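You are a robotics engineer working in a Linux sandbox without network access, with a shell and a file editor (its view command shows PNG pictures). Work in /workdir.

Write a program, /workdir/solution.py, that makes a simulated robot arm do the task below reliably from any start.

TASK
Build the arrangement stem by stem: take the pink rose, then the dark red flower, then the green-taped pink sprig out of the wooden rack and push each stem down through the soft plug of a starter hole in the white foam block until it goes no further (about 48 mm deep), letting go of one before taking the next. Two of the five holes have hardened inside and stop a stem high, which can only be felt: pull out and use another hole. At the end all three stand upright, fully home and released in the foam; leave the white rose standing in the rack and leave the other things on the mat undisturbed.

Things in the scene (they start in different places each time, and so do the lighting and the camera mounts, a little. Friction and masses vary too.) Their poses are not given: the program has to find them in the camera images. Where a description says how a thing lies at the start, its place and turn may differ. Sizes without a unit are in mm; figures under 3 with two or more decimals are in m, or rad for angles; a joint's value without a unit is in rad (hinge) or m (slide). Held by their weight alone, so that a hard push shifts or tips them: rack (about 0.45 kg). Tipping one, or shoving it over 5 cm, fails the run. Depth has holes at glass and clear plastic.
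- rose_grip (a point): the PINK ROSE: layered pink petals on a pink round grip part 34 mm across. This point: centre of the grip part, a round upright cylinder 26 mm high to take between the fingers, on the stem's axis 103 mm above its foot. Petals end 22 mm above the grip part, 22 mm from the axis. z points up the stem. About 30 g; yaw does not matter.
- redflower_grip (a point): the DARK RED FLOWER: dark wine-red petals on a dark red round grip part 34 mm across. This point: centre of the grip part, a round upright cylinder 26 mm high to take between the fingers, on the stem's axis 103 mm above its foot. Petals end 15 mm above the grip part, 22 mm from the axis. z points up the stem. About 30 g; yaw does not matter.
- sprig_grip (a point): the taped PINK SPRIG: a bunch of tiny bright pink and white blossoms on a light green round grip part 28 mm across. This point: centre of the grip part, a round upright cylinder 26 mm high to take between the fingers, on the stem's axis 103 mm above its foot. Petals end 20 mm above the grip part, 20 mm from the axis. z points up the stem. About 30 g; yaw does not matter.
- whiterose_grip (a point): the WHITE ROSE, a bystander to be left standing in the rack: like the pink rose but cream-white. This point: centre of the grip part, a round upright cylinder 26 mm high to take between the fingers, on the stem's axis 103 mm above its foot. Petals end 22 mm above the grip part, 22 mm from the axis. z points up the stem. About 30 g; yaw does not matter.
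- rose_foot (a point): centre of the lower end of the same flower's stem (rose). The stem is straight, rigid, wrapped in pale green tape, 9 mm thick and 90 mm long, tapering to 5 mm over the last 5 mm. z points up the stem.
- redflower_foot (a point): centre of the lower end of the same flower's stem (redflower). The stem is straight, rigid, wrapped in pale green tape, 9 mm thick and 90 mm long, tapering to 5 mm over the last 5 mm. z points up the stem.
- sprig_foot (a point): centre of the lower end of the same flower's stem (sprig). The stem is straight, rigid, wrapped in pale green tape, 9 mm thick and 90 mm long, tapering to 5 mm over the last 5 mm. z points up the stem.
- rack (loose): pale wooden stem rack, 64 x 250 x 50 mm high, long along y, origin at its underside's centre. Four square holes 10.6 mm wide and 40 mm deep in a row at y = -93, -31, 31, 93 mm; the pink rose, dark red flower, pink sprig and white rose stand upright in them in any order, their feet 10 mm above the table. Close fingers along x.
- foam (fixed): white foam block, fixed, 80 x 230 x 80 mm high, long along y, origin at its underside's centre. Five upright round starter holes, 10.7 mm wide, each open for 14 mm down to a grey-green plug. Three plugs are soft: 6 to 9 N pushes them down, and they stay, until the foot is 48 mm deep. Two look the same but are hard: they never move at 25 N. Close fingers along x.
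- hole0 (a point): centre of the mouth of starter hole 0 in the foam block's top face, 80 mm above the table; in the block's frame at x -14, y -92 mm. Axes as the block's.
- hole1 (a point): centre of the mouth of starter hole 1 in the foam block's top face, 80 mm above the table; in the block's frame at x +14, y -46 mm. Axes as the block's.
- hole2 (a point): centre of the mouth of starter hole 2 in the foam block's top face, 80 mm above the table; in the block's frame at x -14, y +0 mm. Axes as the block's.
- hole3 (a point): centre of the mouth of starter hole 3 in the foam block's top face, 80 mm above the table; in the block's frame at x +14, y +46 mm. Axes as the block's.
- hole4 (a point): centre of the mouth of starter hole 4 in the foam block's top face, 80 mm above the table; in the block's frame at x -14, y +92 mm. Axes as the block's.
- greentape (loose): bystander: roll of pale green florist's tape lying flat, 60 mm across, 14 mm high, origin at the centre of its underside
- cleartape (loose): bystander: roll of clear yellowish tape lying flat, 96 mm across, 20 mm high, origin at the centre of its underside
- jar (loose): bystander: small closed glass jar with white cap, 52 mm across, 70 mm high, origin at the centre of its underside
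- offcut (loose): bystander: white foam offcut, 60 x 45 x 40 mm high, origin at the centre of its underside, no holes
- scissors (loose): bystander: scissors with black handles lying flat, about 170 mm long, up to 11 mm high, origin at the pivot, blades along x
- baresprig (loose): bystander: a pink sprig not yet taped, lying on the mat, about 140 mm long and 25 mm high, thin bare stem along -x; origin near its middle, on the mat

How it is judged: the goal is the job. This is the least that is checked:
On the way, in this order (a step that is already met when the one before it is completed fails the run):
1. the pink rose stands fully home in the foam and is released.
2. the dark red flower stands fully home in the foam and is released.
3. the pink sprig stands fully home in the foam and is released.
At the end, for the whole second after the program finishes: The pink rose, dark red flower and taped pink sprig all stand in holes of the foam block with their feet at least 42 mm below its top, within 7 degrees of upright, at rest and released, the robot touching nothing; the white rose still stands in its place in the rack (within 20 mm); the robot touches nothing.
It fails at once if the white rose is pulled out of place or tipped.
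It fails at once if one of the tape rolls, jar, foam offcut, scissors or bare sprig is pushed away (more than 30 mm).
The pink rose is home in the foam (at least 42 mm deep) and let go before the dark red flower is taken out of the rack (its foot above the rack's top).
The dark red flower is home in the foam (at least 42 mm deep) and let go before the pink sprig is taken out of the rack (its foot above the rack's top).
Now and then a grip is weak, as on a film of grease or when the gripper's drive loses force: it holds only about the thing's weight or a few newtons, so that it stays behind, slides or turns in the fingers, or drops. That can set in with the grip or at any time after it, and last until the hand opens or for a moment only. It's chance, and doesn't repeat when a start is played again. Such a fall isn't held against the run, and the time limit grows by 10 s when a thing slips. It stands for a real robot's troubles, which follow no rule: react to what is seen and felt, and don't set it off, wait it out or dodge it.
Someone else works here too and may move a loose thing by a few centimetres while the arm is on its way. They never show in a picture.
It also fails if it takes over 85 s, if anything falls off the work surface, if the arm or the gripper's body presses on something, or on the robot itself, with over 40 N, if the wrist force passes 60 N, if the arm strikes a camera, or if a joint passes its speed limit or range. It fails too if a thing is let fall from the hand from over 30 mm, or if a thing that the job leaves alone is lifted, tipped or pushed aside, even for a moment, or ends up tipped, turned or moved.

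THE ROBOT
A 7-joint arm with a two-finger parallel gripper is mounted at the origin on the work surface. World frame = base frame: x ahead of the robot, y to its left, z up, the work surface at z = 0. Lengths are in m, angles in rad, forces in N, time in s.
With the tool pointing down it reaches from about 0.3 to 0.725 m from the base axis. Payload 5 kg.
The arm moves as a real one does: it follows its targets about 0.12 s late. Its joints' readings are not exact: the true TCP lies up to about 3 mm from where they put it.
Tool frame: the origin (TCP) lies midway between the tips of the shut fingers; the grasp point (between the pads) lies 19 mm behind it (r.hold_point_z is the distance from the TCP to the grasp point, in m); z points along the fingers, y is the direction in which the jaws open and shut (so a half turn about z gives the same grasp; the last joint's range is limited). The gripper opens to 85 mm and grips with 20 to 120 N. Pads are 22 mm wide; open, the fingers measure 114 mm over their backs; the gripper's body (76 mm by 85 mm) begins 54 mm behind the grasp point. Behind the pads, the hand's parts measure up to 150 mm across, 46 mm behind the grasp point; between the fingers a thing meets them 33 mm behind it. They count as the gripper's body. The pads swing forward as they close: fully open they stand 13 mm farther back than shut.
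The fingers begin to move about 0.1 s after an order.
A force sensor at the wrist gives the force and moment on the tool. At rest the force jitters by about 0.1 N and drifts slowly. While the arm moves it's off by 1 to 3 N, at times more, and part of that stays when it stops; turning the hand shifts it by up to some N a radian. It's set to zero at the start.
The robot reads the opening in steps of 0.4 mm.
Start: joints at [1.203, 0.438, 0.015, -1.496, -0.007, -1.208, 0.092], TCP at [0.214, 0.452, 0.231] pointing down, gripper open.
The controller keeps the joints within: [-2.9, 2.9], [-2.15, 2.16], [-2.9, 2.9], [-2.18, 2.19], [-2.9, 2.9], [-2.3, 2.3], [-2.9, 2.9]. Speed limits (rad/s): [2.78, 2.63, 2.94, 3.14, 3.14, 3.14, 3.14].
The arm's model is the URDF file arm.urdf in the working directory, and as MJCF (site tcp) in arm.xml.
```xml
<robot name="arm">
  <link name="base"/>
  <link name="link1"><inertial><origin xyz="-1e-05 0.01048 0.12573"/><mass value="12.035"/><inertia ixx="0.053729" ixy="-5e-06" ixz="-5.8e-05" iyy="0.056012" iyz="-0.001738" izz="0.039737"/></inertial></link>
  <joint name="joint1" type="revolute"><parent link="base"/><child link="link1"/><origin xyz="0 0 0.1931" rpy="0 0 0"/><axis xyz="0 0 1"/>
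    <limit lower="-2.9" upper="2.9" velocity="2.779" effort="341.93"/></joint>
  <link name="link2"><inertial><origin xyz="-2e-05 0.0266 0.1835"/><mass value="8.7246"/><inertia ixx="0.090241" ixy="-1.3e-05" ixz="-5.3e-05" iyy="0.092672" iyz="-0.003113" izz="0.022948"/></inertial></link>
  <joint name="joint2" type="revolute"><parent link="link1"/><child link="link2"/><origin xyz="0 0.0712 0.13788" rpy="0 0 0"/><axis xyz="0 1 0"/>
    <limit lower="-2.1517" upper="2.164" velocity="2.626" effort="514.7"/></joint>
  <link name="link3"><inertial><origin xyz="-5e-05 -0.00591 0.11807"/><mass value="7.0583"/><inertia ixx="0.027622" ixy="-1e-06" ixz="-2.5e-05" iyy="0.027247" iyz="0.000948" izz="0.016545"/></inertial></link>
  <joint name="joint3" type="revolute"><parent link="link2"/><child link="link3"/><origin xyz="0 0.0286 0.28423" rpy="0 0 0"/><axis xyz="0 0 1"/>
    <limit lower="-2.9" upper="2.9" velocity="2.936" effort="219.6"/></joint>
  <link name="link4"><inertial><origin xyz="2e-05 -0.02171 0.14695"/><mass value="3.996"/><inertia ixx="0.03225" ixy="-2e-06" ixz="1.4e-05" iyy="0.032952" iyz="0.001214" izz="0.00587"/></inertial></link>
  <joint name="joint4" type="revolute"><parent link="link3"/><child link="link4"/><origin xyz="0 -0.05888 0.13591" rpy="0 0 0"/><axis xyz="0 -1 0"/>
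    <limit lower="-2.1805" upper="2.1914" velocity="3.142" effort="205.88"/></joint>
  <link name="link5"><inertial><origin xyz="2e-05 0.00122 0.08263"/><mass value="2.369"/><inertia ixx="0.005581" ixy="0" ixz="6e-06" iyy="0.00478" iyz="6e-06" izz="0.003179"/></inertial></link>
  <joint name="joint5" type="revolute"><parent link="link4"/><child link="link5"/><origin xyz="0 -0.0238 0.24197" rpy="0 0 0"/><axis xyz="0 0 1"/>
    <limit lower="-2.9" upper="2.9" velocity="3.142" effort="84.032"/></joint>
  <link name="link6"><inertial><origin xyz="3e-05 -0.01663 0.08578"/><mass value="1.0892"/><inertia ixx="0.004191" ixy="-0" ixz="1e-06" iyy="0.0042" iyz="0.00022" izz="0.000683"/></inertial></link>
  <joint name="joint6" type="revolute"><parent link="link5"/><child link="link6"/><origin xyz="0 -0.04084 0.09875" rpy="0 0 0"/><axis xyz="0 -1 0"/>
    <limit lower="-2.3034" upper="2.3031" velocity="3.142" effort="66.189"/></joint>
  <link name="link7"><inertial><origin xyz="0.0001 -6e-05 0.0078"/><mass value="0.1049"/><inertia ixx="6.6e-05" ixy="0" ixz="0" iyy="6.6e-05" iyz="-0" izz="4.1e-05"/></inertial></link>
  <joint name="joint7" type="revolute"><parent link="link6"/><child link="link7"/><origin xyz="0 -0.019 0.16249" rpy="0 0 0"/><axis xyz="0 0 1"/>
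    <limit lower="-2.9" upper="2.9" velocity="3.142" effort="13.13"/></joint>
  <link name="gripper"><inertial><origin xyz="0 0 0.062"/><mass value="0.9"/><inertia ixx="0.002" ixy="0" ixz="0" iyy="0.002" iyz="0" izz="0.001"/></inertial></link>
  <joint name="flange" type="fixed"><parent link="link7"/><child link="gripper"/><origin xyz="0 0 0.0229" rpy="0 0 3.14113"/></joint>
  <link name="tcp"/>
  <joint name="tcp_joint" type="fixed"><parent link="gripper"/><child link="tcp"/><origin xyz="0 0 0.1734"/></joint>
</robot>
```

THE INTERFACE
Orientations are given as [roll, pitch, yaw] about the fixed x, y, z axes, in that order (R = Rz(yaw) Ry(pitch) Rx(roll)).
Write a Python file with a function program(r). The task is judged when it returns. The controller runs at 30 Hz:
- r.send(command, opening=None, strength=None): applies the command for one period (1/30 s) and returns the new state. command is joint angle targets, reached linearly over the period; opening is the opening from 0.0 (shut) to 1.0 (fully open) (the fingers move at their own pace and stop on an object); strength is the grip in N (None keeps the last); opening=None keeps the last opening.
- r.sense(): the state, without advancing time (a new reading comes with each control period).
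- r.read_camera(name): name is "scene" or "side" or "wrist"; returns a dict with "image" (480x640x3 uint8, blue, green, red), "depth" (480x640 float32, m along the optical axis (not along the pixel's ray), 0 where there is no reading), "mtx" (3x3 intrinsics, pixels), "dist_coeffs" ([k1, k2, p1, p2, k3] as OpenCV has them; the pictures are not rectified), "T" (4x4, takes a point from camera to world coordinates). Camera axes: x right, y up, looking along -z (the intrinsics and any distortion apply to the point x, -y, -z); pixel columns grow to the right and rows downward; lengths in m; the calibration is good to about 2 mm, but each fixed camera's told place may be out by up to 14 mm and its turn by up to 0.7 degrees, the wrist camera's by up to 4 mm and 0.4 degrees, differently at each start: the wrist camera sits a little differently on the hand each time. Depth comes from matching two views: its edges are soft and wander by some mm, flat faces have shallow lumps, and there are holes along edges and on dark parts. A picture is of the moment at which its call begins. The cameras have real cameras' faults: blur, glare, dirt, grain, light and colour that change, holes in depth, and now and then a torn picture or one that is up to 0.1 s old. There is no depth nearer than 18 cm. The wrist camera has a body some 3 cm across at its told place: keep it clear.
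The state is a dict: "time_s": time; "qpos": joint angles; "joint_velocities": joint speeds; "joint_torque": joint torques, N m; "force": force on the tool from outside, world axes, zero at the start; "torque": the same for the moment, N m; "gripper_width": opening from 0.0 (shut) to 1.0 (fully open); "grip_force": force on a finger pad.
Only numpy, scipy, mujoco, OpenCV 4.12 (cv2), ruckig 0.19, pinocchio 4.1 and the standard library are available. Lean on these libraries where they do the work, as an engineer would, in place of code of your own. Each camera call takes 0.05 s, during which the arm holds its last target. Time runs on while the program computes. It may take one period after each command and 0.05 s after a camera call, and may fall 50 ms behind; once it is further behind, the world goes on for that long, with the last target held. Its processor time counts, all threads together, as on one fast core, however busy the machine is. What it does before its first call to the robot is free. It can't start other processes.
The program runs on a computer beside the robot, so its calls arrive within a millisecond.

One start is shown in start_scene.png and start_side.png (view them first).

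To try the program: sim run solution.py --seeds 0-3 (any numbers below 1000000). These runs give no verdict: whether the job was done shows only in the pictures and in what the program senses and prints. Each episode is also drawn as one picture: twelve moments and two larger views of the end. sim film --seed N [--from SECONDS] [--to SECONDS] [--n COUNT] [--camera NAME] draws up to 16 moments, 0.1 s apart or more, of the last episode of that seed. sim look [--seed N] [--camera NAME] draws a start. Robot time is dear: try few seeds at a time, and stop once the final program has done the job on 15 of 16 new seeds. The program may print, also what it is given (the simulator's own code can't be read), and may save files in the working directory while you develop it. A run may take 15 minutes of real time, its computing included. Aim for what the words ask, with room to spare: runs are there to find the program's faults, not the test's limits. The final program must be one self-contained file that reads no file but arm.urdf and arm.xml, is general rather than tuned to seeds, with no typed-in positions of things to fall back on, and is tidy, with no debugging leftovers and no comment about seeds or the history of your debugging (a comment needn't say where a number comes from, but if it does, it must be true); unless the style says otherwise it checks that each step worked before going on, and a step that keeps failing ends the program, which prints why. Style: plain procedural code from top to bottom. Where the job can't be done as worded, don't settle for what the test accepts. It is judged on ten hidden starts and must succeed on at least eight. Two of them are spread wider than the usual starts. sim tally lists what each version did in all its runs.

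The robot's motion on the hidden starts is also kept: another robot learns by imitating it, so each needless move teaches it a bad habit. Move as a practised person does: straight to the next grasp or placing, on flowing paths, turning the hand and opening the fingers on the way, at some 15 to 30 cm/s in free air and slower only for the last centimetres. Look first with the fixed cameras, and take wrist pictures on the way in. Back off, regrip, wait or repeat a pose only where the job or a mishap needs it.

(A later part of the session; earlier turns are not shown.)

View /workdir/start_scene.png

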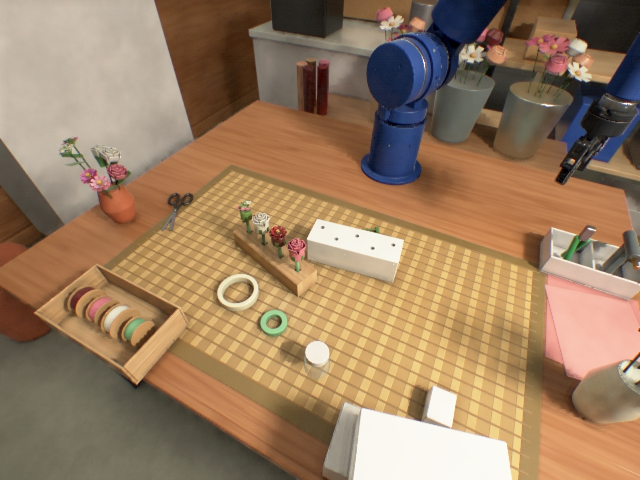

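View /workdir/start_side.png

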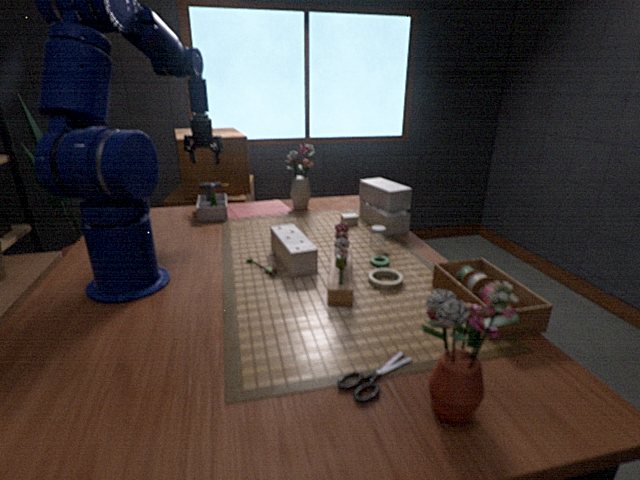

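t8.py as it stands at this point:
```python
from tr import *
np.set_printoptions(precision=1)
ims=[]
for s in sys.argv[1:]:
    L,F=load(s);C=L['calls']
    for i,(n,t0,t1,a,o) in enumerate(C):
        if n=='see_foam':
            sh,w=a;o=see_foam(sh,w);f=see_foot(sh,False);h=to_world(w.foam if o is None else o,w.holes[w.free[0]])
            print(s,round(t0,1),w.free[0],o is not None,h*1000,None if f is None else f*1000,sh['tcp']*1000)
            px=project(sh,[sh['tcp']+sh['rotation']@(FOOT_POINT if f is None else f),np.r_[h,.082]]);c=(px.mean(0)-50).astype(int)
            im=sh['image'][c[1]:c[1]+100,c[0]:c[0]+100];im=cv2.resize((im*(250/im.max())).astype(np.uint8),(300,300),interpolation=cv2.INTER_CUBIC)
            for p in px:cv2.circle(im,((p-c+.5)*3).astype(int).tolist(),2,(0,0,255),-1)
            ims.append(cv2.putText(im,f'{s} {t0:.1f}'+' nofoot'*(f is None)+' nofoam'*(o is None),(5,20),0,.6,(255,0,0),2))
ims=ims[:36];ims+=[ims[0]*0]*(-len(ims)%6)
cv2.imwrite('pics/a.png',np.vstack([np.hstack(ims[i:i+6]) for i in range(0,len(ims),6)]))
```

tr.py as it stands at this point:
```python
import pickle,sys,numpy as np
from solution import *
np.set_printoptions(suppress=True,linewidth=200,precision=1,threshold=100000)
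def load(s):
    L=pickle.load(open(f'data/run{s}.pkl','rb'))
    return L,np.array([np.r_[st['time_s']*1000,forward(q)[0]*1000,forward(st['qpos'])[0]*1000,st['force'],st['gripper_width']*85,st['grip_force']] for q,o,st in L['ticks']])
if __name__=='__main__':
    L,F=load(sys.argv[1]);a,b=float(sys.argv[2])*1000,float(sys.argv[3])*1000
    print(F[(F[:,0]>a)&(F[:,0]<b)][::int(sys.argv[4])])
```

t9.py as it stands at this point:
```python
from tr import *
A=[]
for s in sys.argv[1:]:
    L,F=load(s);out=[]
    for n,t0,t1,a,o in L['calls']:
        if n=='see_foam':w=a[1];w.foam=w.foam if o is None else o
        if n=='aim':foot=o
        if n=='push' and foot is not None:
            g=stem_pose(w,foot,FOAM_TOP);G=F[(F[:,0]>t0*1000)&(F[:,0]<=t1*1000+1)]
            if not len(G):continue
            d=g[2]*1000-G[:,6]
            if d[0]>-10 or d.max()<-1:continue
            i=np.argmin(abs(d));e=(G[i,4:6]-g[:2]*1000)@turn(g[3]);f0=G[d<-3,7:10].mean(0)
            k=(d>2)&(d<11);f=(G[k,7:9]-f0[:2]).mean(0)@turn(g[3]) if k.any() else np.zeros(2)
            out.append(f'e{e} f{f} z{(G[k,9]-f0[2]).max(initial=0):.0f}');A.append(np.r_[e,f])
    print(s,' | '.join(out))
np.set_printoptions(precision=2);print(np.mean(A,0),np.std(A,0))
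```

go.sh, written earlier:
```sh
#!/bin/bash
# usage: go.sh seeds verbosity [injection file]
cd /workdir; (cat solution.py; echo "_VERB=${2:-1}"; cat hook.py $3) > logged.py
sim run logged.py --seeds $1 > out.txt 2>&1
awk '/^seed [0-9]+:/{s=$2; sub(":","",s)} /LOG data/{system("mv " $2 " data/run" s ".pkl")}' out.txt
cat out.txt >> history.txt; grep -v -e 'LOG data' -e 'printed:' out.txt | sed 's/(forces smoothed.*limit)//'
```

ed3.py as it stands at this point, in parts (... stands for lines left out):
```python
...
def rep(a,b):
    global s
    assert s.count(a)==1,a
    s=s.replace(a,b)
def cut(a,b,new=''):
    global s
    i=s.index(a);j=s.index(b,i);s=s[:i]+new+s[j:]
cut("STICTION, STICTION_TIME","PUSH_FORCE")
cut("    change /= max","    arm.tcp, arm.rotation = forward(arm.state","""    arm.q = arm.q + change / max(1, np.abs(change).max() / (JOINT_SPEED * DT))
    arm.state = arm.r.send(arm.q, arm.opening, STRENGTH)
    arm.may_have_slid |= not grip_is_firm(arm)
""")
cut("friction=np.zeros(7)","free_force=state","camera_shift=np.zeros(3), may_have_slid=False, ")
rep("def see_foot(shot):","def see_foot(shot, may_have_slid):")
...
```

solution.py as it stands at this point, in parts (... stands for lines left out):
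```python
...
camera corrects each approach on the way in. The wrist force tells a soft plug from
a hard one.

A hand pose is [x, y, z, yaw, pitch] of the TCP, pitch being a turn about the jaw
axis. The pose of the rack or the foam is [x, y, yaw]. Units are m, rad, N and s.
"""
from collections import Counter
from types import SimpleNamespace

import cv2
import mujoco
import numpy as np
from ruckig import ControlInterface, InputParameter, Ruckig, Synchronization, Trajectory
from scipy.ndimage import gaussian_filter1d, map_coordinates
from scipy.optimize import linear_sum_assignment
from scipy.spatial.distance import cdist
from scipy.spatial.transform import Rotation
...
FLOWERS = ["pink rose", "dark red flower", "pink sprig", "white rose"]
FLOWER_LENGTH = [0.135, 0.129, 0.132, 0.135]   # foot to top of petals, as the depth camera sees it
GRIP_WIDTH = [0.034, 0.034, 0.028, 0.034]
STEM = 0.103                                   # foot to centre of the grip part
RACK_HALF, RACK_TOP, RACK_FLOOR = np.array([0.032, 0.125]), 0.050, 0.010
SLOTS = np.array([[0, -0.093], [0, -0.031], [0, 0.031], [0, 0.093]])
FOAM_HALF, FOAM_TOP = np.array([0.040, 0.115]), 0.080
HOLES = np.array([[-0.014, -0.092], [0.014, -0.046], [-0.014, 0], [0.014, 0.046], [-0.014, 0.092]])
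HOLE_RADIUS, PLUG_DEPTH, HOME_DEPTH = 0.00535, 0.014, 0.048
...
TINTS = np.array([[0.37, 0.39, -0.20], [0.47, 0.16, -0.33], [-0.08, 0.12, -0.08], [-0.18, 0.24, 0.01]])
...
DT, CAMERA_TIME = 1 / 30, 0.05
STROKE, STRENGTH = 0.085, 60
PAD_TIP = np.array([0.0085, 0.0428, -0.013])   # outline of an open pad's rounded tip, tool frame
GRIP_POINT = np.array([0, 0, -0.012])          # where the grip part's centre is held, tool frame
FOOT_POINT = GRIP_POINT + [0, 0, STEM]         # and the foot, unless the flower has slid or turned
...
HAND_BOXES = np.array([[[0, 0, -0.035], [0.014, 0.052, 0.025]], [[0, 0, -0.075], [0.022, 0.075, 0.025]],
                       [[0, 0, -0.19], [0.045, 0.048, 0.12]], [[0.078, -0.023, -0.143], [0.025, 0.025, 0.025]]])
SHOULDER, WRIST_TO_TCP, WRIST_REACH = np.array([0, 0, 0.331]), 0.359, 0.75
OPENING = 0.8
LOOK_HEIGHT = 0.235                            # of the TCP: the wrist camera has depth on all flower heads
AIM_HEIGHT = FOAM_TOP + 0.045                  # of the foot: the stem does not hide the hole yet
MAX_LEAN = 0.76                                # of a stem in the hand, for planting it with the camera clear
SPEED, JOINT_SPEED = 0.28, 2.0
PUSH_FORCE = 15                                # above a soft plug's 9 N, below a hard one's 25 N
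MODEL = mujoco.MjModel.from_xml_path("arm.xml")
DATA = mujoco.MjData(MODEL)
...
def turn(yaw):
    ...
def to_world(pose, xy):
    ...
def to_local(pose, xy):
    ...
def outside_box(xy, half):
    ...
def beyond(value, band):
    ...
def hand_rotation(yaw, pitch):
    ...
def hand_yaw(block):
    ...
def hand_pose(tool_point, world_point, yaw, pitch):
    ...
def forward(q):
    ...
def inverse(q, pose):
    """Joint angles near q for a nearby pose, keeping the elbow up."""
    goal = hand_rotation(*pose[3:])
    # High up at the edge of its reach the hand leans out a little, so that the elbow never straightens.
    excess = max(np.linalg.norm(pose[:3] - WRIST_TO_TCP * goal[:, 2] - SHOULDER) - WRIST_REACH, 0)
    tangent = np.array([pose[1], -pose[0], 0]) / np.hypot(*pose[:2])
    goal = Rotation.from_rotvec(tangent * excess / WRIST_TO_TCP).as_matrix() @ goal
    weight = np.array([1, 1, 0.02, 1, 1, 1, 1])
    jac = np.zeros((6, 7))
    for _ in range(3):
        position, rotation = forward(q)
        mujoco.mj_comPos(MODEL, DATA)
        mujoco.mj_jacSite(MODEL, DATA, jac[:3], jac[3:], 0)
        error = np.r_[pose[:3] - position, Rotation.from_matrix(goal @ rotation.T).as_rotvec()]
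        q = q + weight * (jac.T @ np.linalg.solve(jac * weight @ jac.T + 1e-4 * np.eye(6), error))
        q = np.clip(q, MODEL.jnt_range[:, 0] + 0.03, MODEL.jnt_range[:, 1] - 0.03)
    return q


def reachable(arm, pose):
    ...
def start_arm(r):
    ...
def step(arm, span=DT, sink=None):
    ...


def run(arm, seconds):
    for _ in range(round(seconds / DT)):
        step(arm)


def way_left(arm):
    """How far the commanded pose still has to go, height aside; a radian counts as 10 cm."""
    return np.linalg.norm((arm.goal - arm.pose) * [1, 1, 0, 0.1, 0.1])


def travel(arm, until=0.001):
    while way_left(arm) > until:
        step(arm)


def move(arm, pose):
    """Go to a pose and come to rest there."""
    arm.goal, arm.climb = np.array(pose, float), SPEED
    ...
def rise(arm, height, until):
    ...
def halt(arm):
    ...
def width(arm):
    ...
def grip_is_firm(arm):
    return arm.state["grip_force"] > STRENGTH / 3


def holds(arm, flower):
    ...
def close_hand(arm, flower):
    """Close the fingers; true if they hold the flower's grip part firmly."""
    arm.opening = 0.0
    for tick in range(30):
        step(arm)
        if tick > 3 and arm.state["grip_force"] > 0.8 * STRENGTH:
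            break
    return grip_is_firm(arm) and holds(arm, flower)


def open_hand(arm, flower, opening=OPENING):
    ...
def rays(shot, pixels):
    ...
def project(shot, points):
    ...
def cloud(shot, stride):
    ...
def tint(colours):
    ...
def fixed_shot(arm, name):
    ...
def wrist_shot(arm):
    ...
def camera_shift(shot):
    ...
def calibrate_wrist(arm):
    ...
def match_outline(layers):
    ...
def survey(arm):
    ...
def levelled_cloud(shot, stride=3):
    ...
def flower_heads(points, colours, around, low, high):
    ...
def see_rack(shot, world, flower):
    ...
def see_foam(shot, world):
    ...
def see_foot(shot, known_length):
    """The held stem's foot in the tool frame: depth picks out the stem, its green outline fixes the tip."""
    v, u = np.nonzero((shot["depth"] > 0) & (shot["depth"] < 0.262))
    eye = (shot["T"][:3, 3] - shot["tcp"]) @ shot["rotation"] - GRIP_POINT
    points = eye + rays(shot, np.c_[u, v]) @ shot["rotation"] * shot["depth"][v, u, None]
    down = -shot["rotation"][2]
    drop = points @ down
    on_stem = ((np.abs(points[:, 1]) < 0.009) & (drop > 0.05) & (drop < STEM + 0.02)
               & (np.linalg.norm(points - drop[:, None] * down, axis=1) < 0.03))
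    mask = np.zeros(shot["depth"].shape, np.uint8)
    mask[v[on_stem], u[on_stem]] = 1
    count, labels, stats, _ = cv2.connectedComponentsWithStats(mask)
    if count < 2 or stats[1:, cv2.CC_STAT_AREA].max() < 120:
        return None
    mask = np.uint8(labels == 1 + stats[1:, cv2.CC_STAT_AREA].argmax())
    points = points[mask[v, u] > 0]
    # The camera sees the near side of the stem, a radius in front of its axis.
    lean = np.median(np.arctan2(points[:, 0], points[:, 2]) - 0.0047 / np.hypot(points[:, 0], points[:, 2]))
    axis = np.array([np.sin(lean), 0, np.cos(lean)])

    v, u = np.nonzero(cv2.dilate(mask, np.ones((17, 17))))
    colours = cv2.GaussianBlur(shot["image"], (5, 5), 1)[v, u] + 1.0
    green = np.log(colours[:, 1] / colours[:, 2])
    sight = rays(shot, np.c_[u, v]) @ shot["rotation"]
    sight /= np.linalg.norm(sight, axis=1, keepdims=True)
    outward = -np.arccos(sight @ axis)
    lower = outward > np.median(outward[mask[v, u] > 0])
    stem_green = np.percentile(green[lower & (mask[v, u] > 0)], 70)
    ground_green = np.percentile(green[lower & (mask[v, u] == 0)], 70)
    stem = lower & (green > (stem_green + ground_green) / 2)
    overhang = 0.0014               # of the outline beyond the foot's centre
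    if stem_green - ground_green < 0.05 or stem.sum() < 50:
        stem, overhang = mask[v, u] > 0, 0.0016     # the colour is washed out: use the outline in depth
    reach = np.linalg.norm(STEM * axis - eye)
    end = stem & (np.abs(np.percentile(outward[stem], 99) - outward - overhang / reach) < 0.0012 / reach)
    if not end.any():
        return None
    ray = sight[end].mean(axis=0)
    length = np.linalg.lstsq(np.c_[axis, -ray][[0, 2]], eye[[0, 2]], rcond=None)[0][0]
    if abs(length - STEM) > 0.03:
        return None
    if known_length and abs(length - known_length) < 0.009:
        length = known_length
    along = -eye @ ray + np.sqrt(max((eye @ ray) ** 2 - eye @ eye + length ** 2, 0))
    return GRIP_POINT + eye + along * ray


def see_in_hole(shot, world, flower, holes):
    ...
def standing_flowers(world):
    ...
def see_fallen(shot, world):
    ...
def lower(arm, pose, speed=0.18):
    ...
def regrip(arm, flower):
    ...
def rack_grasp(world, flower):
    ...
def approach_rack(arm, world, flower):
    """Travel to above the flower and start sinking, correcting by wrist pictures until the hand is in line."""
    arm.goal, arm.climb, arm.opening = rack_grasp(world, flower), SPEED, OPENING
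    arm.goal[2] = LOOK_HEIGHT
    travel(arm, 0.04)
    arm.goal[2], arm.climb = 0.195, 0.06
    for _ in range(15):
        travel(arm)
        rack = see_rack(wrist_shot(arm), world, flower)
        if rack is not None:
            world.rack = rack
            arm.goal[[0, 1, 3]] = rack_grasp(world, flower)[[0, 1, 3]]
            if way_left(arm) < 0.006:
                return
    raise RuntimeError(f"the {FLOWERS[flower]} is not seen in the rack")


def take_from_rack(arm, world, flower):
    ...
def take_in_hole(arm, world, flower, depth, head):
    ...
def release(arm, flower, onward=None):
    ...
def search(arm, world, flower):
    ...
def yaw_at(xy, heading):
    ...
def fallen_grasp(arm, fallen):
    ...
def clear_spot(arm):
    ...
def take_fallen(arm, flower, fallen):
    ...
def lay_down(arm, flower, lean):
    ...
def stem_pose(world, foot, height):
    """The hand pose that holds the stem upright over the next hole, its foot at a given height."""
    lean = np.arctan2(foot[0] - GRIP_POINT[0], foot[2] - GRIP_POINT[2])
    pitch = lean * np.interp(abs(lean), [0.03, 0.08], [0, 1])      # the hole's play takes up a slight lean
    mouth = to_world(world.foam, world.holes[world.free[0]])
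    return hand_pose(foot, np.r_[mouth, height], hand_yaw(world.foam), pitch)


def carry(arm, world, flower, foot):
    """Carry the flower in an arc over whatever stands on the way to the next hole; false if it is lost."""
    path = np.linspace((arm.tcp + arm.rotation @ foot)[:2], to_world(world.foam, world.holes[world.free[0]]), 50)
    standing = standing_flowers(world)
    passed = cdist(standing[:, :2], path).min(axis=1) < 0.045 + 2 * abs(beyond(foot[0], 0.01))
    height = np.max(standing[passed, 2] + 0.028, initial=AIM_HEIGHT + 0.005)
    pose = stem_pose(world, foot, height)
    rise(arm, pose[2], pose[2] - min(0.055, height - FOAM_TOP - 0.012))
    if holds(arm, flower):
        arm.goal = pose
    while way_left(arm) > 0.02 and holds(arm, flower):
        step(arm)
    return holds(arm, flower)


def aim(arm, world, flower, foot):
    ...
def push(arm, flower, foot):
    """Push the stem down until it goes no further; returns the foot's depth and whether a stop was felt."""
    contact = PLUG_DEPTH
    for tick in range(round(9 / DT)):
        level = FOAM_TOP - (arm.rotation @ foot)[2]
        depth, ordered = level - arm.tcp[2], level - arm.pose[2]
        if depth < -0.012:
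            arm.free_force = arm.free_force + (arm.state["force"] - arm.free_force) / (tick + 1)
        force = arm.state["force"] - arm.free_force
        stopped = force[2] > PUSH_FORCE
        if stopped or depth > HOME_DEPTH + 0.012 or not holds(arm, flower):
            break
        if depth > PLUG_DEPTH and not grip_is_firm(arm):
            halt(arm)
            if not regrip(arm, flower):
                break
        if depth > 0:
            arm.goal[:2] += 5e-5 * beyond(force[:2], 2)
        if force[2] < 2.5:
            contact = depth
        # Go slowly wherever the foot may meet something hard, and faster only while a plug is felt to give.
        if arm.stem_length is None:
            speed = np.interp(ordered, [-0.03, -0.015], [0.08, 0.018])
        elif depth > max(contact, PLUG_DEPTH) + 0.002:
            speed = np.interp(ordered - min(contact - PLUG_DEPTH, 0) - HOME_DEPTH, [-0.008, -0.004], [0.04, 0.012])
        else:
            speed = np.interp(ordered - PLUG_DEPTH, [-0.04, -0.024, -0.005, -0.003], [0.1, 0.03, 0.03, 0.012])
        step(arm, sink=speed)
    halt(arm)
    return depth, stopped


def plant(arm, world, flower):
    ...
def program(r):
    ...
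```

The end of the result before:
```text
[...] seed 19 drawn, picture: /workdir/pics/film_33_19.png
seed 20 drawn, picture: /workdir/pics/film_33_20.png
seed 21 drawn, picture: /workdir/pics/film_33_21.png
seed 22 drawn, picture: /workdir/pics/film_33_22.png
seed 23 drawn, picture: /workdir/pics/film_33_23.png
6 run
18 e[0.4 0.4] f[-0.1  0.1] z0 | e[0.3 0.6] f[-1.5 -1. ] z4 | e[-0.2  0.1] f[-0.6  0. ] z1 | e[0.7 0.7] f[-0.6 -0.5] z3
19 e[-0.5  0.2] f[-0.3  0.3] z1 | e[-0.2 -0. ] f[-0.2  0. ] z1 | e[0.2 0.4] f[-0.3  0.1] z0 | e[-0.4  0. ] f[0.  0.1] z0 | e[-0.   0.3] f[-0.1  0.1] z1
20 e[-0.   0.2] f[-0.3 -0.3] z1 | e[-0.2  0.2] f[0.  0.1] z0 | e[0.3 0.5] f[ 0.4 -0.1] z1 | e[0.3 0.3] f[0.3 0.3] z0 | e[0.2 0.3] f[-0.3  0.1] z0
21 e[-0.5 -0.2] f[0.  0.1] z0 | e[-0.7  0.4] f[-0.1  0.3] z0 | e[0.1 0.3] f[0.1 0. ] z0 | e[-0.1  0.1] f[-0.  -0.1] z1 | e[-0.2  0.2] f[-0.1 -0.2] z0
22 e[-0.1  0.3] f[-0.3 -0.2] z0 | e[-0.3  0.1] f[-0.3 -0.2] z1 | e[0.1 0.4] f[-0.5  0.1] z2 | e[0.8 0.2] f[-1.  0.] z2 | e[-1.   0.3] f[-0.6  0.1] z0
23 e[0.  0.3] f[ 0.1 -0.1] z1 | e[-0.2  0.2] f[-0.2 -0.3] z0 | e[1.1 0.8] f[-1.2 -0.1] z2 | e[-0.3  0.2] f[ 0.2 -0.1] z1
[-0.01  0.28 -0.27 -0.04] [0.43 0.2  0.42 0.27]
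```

```bash
cd /workdir; python t8.py 21 18; cat > t11.py <<'E'
from tr import *
ims=[]
for s in sys.argv[1:]:
    L,F=load(s);o=np.array([x[1] for x in L['ticks']]);w=(o==0)&(F[:,11]<20)&(F[:,10]<34.5)&(abs(np.diff(F[:,10],prepend=0))<1.5)
    print(s,[(round(a/1000,2),round(b,1)) for a,b in F[w][:,[0,11]].tolist()][::2])
    im=np.full((300,1900,3),255,np.uint8);t=F[:,0]/1000;v=np.linalg.norm(np.diff(F[:,4:7],axis=0),axis=1)/np.diff(t)
    cv2.polylines(im,[np.int32(np.c_[t[1:]*32,290-v*.7])],0,(0,0,200));cv2.polylines(im,[np.int32(np.c_[t*32,290-F[:,6]])],0,(200,0,0));cv2.line(im,(0,290),(1300,290),0);cv2.line(im,(0,80),(1300,80),(180,180,180))
    cv2.polylines(im,[np.int32(np.c_[1630+F[:,5]*.7,290-F[:,6]*.7])],0,(0,100,0));ims.append(im)
cv2.imwrite('pics/b.png',np.vstack(ims[:4]))
E
python t11.py 20 22 19 21 18 23
```

View /workdir/pics/a.png

View /workdir/pics/b.png

```text
21 8.2 4 True [627.1 304.5] [ 1.2 -0.6 91.4] [629.6 292.5 264.9]
21 8.7 4 True [627.1 304.7] [ 0.8 -0.5 91.7] [627.  299.1 223.6]
21 18.1 3 True [642.5 252.3] [-1.3  0.5 94.8] [646.6 246.9 266.9]
21 20.9 2 True [605.4 215.7] [-2.  -0.8 94.6] [607.1 224.2 215.6]
21 23.6 1 True [621.6 164.3] [-2.3 -0.3 97.8] [619.1 167.9 219.4]
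21 31.9 0 True [583.4 126.8] [ -5.1   1.  100.9] [588.9 122.  220.7]
21 32.2 0 True [583.6 126.8] [ -5.2   1.8 102.7] [583.  127.1 217.6]
18 8.5 4 True [456.4 331.2] [ 2.1 -0.3 91.7] [459.4 329.  230. ]
18 8.8 4 True [456.8 333.3] [ 1.8 -0.1 93.2] [457.2 329.8 216.1]
18 21.6 3 True [472.7 281.7] [-0.9  0.5 89.6] [475.  280.9 237. ]
18 31.0 2 True [434.6 243.2] [-1.3 -0.6 93. ] [437.5 243.2 223.5]
18 33.5 1 True [450.3 192.5] [-1.3 -0.7 92.2] [447.1 195.3 219. ]
20 []
22 []
19 [(16.5, 18.8)]
21 []
18 [(5.76, 16.1), (5.83, 13.5), (5.89, 13.5), (5.96, 13.5), (6.03, 13.5), (6.09, 13.5), (6.16, 13.5), (6.22, 13.5), (6.29, 13.6), (6.36, 13.5), (6.42, 13.6), (6.49, 13.6), (6.56, 13.6), (6.62, 13.6), (6.69, 13.5), (6.76, 13.6), (6.83, 13.6), (6.89, 13.6), (6.96, 13.6), (7.03, 13.6), (7.09, 13.6), (7.16, 13.6), (7.22, 13.6), (7.29, 13.6), (7.36, 13.6), (7.42, 13.6), (7.49, 13.6), (7.56, 13.6), (7.62, 13.6), (7.69, 13.6), (7.76, 13.6), (7.83, 13.6), (7.89, 13.6), (7.96, 13.6), (8.03, 13.6), (8.09, 13.6), (8.16, 13.6), (8.22, 13.6), (8.29, 13.6), (8.36, 13.5), (8.43, 13.5), (8.54, 13.6), (8.61, 13.8), (8.68, 13.8), (8.74, 13.8), (8.86, 13.8), (8.93, 13.8), (8.99, 13.8), (9.06, 13.8), (9.12, 13.8), (9.19, 13.8), (9.26, 13.8), (9.32, 13.8), (9.39, 13.8), (9.46, 13.8), (9.53, 13.8), (9.59, 13.8), (9.66, 13.8), (9.72, 13.8), (9.79, 13.8), (9.86, 13.8), (9.93, 13.8), (9.99, 13.8), (10.06, 13.8), (10.12, 13.8), (10.19, 13.8), (10.26, 13.8), (10.32, 13.8), (10.39, 13.8), (10.46, 13.8), (10.53, 13.8), (10.59, 13.8), (10.66, 13.8), (10.72, 13.8), (10.79, 13.8), (10.86, 13.8), (10.93, 13.8), (10.99, 13.8), (11.06, 13.8)]
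23 [(29.5, 7.9)]
```

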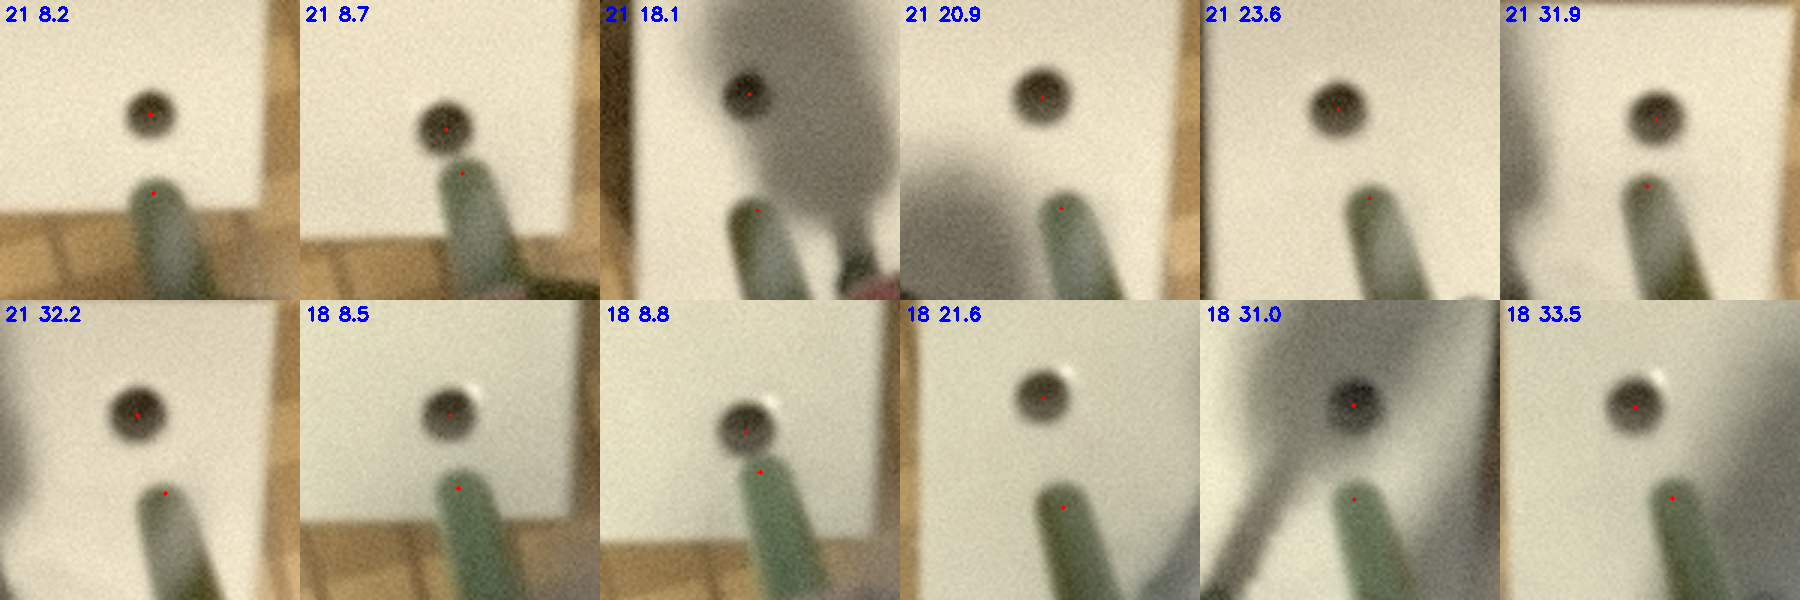

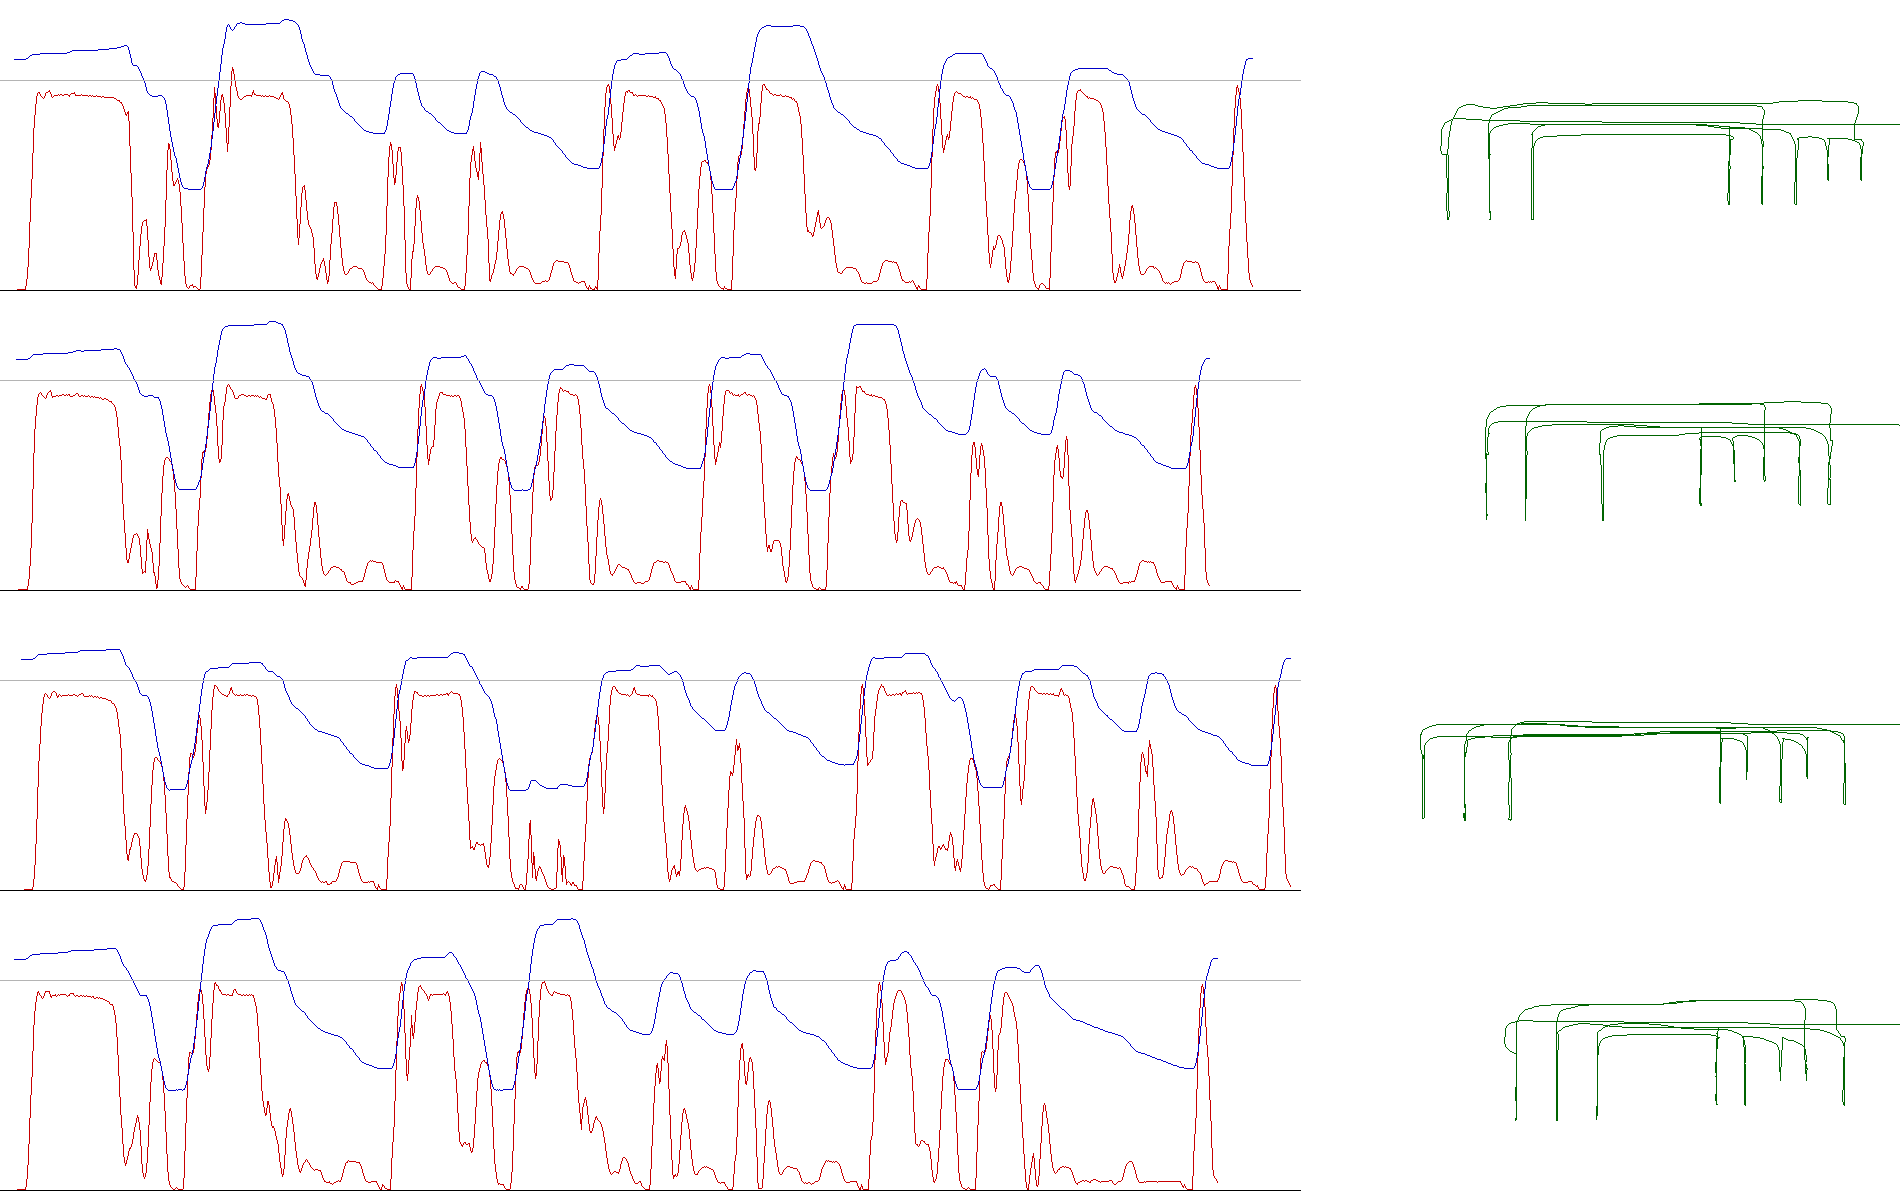

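```bash
cd /workdir; python - <<'E'
from tr import *
for s in list(range(3,15))+list(range(18,24)):
    L,F=load(s);print(s,np.array([F[(F[:,0]>a*1000)&(F[:,0]<b*1000),11].min(initial=99) for n,a,b,_,o in L['calls'] if n in('carry','push','aim')]).min().round(1),end='; ')
E
cat > ed5.py <<'E'
exec(open('ed3.py').read().split('cut("STICTION')[0])
rep("> STRENGTH / 3","> 0.75 * STRENGTH");rep("> 0.8 * STRENGTH","> 0.9 * STRENGTH")
rep("known_length) < 0.009","known_length) < 0.016")
rep("""    excess = max(np.linalg.norm(pose[:3] - WRIST_TO_TCP * goal[:, 2] - SHOULDER) - WRIST_REACH, 0)
""","""    excess = np.linalg.norm(pose[:3] - WRIST_TO_TCP * goal[:, 2] - SHOULDER) - WRIST_REACH
    lean = 0.007 * np.logaddexp(0, excess / 0.007) / WRIST_TO_TCP
""")
rep("tangent * excess / WRIST_TO_TCP","tangent * lean")
cut("    travel(arm, 0.04)\n","    raise RuntimeError(f\"the {FLOWERS[flower]} is not seen","""    travel(arm, 0.045)
    arm.goal[2], arm.climb = 0.19, 0.07
    travel(arm)
    for _ in range(15):
        rack = see_rack(wrist_shot(arm), world, flower)
        if rack is not None:
            world.rack, before = rack, arm.goal.copy()
            arm.goal[[0, 1, 3]] = rack_grasp(world, flower)[[0, 1, 3]]
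            travel(arm, 0.012)
            if gap(before, arm.goal) < 0.006:
                return
""")
cut("def way_left(","def travel(",'''def gap(pose, other):
    """The distance between two hand poses, height aside; a radian counts as 10 cm."""
    return np.linalg.norm((pose - other) * [1, 1, 0, 0.1, 0.1])


''')
rep("def travel(arm, until=0.001):\n",'def travel(arm, until=0.001):\n    """Keep moving until the commanded pose is that near to its goal, height aside."""\n')
cut("def carry(","def push(",'''def clear_height(arm, world, foot):
    """The height at which the foot clears the flowers that stand on the rest of its way to the next hole."""
    path = np.linspace((arm.tcp + arm.rotation @ foot)[:2], to_world(world.foam, world.holes[world.free[0]]), 50)
    standing = standing_flowers(world)
    room = 0.045 + 2 * abs(beyond(foot[0], 0.01))       # a leaning hand needs more
    passed = cdist(standing[:, :2], path).min(axis=1) < room
    return np.max(standing[passed, 2] + 0.028, initial=AIM_HEIGHT + 0.015)


def carry(arm, world, flower, foot):
    """Draw the flower up and carry it in an arc towards the next hole; false if it is lost."""
    height = clear_height(arm, world, foot)
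    top = stem_pose(world, foot, height)[2]
    rise(arm, top, top - min(0.06, height - FOAM_TOP - 0.012))
    while holds(arm, flower):
        arm.goal = stem_pose(world, foot, clear_height(arm, world, foot))
        if gap(arm.goal, arm.pose) < 0.015:
            return True
        if arm.goal[2] < arm.pose[2] - 0.005:
            arm.climb = 0.06
        step(arm)
    return False


def aim(arm, world, flower, foot):
    """Sink towards the hole while lining the foot up with it; returns the foot, or None if the flower is lost."""
    arm.goal, arm.climb = stem_pose(world, foot, AIM_HEIGHT), 0.06
    travel(arm)
    for _ in range(8):
        if arm.tcp[2] < arm.goal[2] - 0.01:     # still rising after a catch on the rim
            run(arm, 0.3)
        shot, before = wrist_shot(arm), arm.goal
        if not holds(arm, flower):
            return None
        foam, seen = see_foam(shot, world), see_foot(shot, arm.stem_length)
        world.foam = world.foam if foam is None else foam
        foot = foot if seen is None else seen
        arm.goal = stem_pose(world, foot, AIM_HEIGHT)
        travel(arm, 0.006)
        if foam is not None and seen is not None and gap(before, arm.goal) < 0.003:
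            return foot
    print("The stem and the hole are not clearly seen together: trying by feel.")
    return foot


''')
s=s.replace("way_left(arm)","gap(arm.goal, arm.pose)")
rep("    contact = PLUG_DEPTH\n","    contact = PLUG_DEPTH        # the last depth at which nothing resisted\n")
rep("from types import SimpleNamespace\n","from types import SimpleNamespace\n")
open('solution.py','w').write(s)
E
python ed5.py; awk 'length>120{print FNR": "$0}' solution.py; sed -n '/^def start_arm/,/^def run/p' solution.py; ./go.sh 24-27 1; python t9.py 24 25 26 27 | tail -1; python t11.py 24 25 26 27 | cut -c1-200
```

View /workdir/pics/b.png

```text
3 59.1; 4 59.2; 5 59.0; 6 59.0; 7 59.0; 8 59.1; 9 58.9; 10 59.0; 11 2.5; 12 0.0; 13 0.0; 14 0.0; 18 0.0; 19 59.2; 20 59.0; 21 59.0; 22 59.2; 23 58.9; 544:     loose = cdist(points[:, :2], standing_flowers(world)[:, :2]).min(axis=1) > np.where(points[:, 2] > 0.09, 0.028, 0.009)
def start_arm(r):
    """The arm's state. step() steers the commanded pose towards goal, which may change at any time."""
    state = r.sense()
    tcp, rotation = forward(state["qpos"])
    pose = np.r_[tcp, np.arctan2(rotation[1, 0], rotation[0, 0]), 0]
    plan = InputParameter(5)
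    plan.max_acceleration = [0.9, 0.9, 1.0, 4, 3]
    plan.max_jerk = [8, 8, 10, 30, 25]
    plan.per_dof_synchronization = [Synchronization.No if i == 2 else Synchronization.Phase for i in range(5)]
    return SimpleNamespace(r=r, state=state, tcp=tcp, rotation=rotation, q=state["qpos"], pose=pose,
                           goal=pose.copy(), climb=SPEED, opening=1.0, planner=Ruckig(5), plan=plan,
                           camera_shift=np.zeros(3), stem_length=None, free_force=state["force"])


def step(arm, span=DT, sink=None):
    """Advance the motion by span seconds and command it for one period; sink is a speed to go down at instead."""
    vertical = ControlInterface.Position if sink is None else ControlInterface.Velocity
    arm.plan.per_dof_control_interface = [vertical if i == 2 else ControlInterface.Position for i in range(5)]
    arm.plan.target_velocity = [0, 0, -(sink or 0), 0, 0]
    way = np.abs(arm.goal[:2] - arm.pose[:2]) + 1e-3
    arm.plan.max_velocity = [*np.maximum(SPEED * way / np.linalg.norm(way), 0.05), arm.climb, 1.5, 0.8]
    arm.plan.current_position, arm.plan.target_position = arm.pose, arm.goal
    path = Trajectory(5)
    arm.planner.calculate(arm.plan, path)
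    pose, velocity, acceleration = np.round(path.at_time(span), 9)
    arm.pose, arm.plan.current_velocity, arm.plan.current_acceleration = pose, velocity, acceleration
    change = inverse(arm.q, arm.pose) - arm.q
    arm.q = arm.q + change / max(1, np.abs(change).max() / (JOINT_SPEED * DT))
    arm.state = arm.r.send(arm.q, arm.opening, STRENGTH)
    if not grip_is_firm(arm):
        arm.stem_length = None      # whatever is held may slide
    arm.tcp, arm.rotation = forward(arm.state["qpos"])


def run(arm, seconds):
seed 24: ran (39.48 s, 0.47 s of it while the program computed)
  peaks : {'wrist_N': 22.63, 'joint_speed': 0.26}
      0.5 survey foam=[0.5775 0.2275 0.    ] rack=[ 0.4675 -0.1475  0.    ] slot_of=[2 1 0 3]
      8.2 aim [ 0.0005 -0.0004  0.091 ]
      9.8 push 0.0149 True
    Hole 4 is hard.
     10.8 aim [-0.0007 -0.0011  0.091 ]
     13.9 push 0.0489 True
    The pink rose stands 49 mm deep in hole 3.
     20.8 aim [-0.0009 -0.0006  0.091 ]
     24.0 push 0.0492 True
    The dark red flower stands 49 mm deep in hole 2.
     30.9 aim [0.0008 0.0007 0.091 ]
     32.6 push 0.0151 True
    Hole 1 is hard.
     33.6 aim [-0.0006  0.0002  0.091 ]
     36.9 push 0.0493 True
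    The pink sprig stands 48 mm deep in hole 0.
    All three flowers are home.
seed 25: ran (38.61 s, 0.54 s of it while the program computed)
  peaks : {'wrist_N': 23.11, 'joint_speed': 0.28}
      0.6 survey foam=[ 0.5825  0.0775 -0.0873] rack=[ 0.5625 -0.2075 -0.0873] slot_of=[0 1 2 3]
      9.1 aim [ 0.0018 -0.0006  0.091 ]
     12.2 push 0.0487 True
    The pink rose stands 48 mm deep in hole 4.
    Weak grip on the dark red flower in the rack: gripping again.
     19.6 aim [-0.0026  0.0033  0.0909]
     21.1 push 0.0123 True
    Hole 3 is hard.
     22.0 aim [-0.0024  0.0024  0.0909]
     23.4 push 0.0124 True
    Hole 2 is hard.
     24.5 aim [-0.0014  0.0028  0.0909]
     27.6 push 0.0466 True
    The dark red flower stands 49 mm deep in hole 1.
     32.7 aim [0.0027 0.0004 0.0909]
     36.0 push 0.0481 True
    The pink sprig stands 48 mm deep in hole 0.
    All three flowers are home.
seed 26: ran (37.71 s, 0.41 s of it while the program computed)
  peaks : {'wrist_N': 20.53, 'joint_speed': 0.27}
      0.5 survey foam=[0.5875 0.2625 0.1745] rack=[ 0.5225 -0.1225  0.    ] slot_of=[0 3 1 2]
    Weak grip on the pink rose in the rack: gripping again.
      9.7 aim [0.0005 0.003  0.0909]
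     12.7 push 0.0470 True
    The pink rose stands 49 mm deep in hole 4.
     19.1 aim [-0.0013 -0.0002  0.091 ]
     20.9 push 0.0152 True
    Hole 3 is hard.
     22.0 aim [-0.0014 -0.0004  0.091 ]
     25.2 push 0.0493 True
    The dark red flower stands 48 mm deep in hole 2.
     31.9 aim [ 0.001  -0.0005  0.091 ]
     35.1 push 0.0493 True
    The pink sprig stands 47 mm deep in hole 1.
    All three flowers are home.
seed 27: ran (35.48 s, 0.49 s of it while the program computed)
  peaks : {'wrist_N': 22.04, 'joint_speed': 0.29}
      0.5 survey foam=[ 0.5775  0.2125 -0.0873] rack=[ 0.5425 -0.2075  0.1745] slot_of=[0 1 2 3]
      9.1 aim [0.0024 0.0002 0.091 ]
     12.2 push 0.0487 True
    The pink rose stands 49 mm deep in hole 4.
     19.7 aim [ 0.0006 -0.0003  0.091 ]
     23.0 push 0.0493 True
    The dark red flower stands 49 mm deep in hole 3.
     29.7 aim [-0.0007 -0.0013  0.091 ]
     32.9 push 0.0494 True
    The pink sprig stands 48 mm deep in hole 2.
    All three flowers are home.
seed 24 drawn, picture: /workdir/pics/film_37_24.png
seed 25 drawn, picture: /workdir/pics/film_37_25.png
seed 26 drawn, picture: /workdir/pics/film_37_26.png
seed 27 drawn, picture: /workdir/pics/film_37_27.png
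4 run
[ 0.    0.23 -0.21 -0.1 ] [0.5  0.18 0.4  0.37]
24 []
25 [(16.48, 18.8)]
26 [(5.62, 18.8)]
27 []
```

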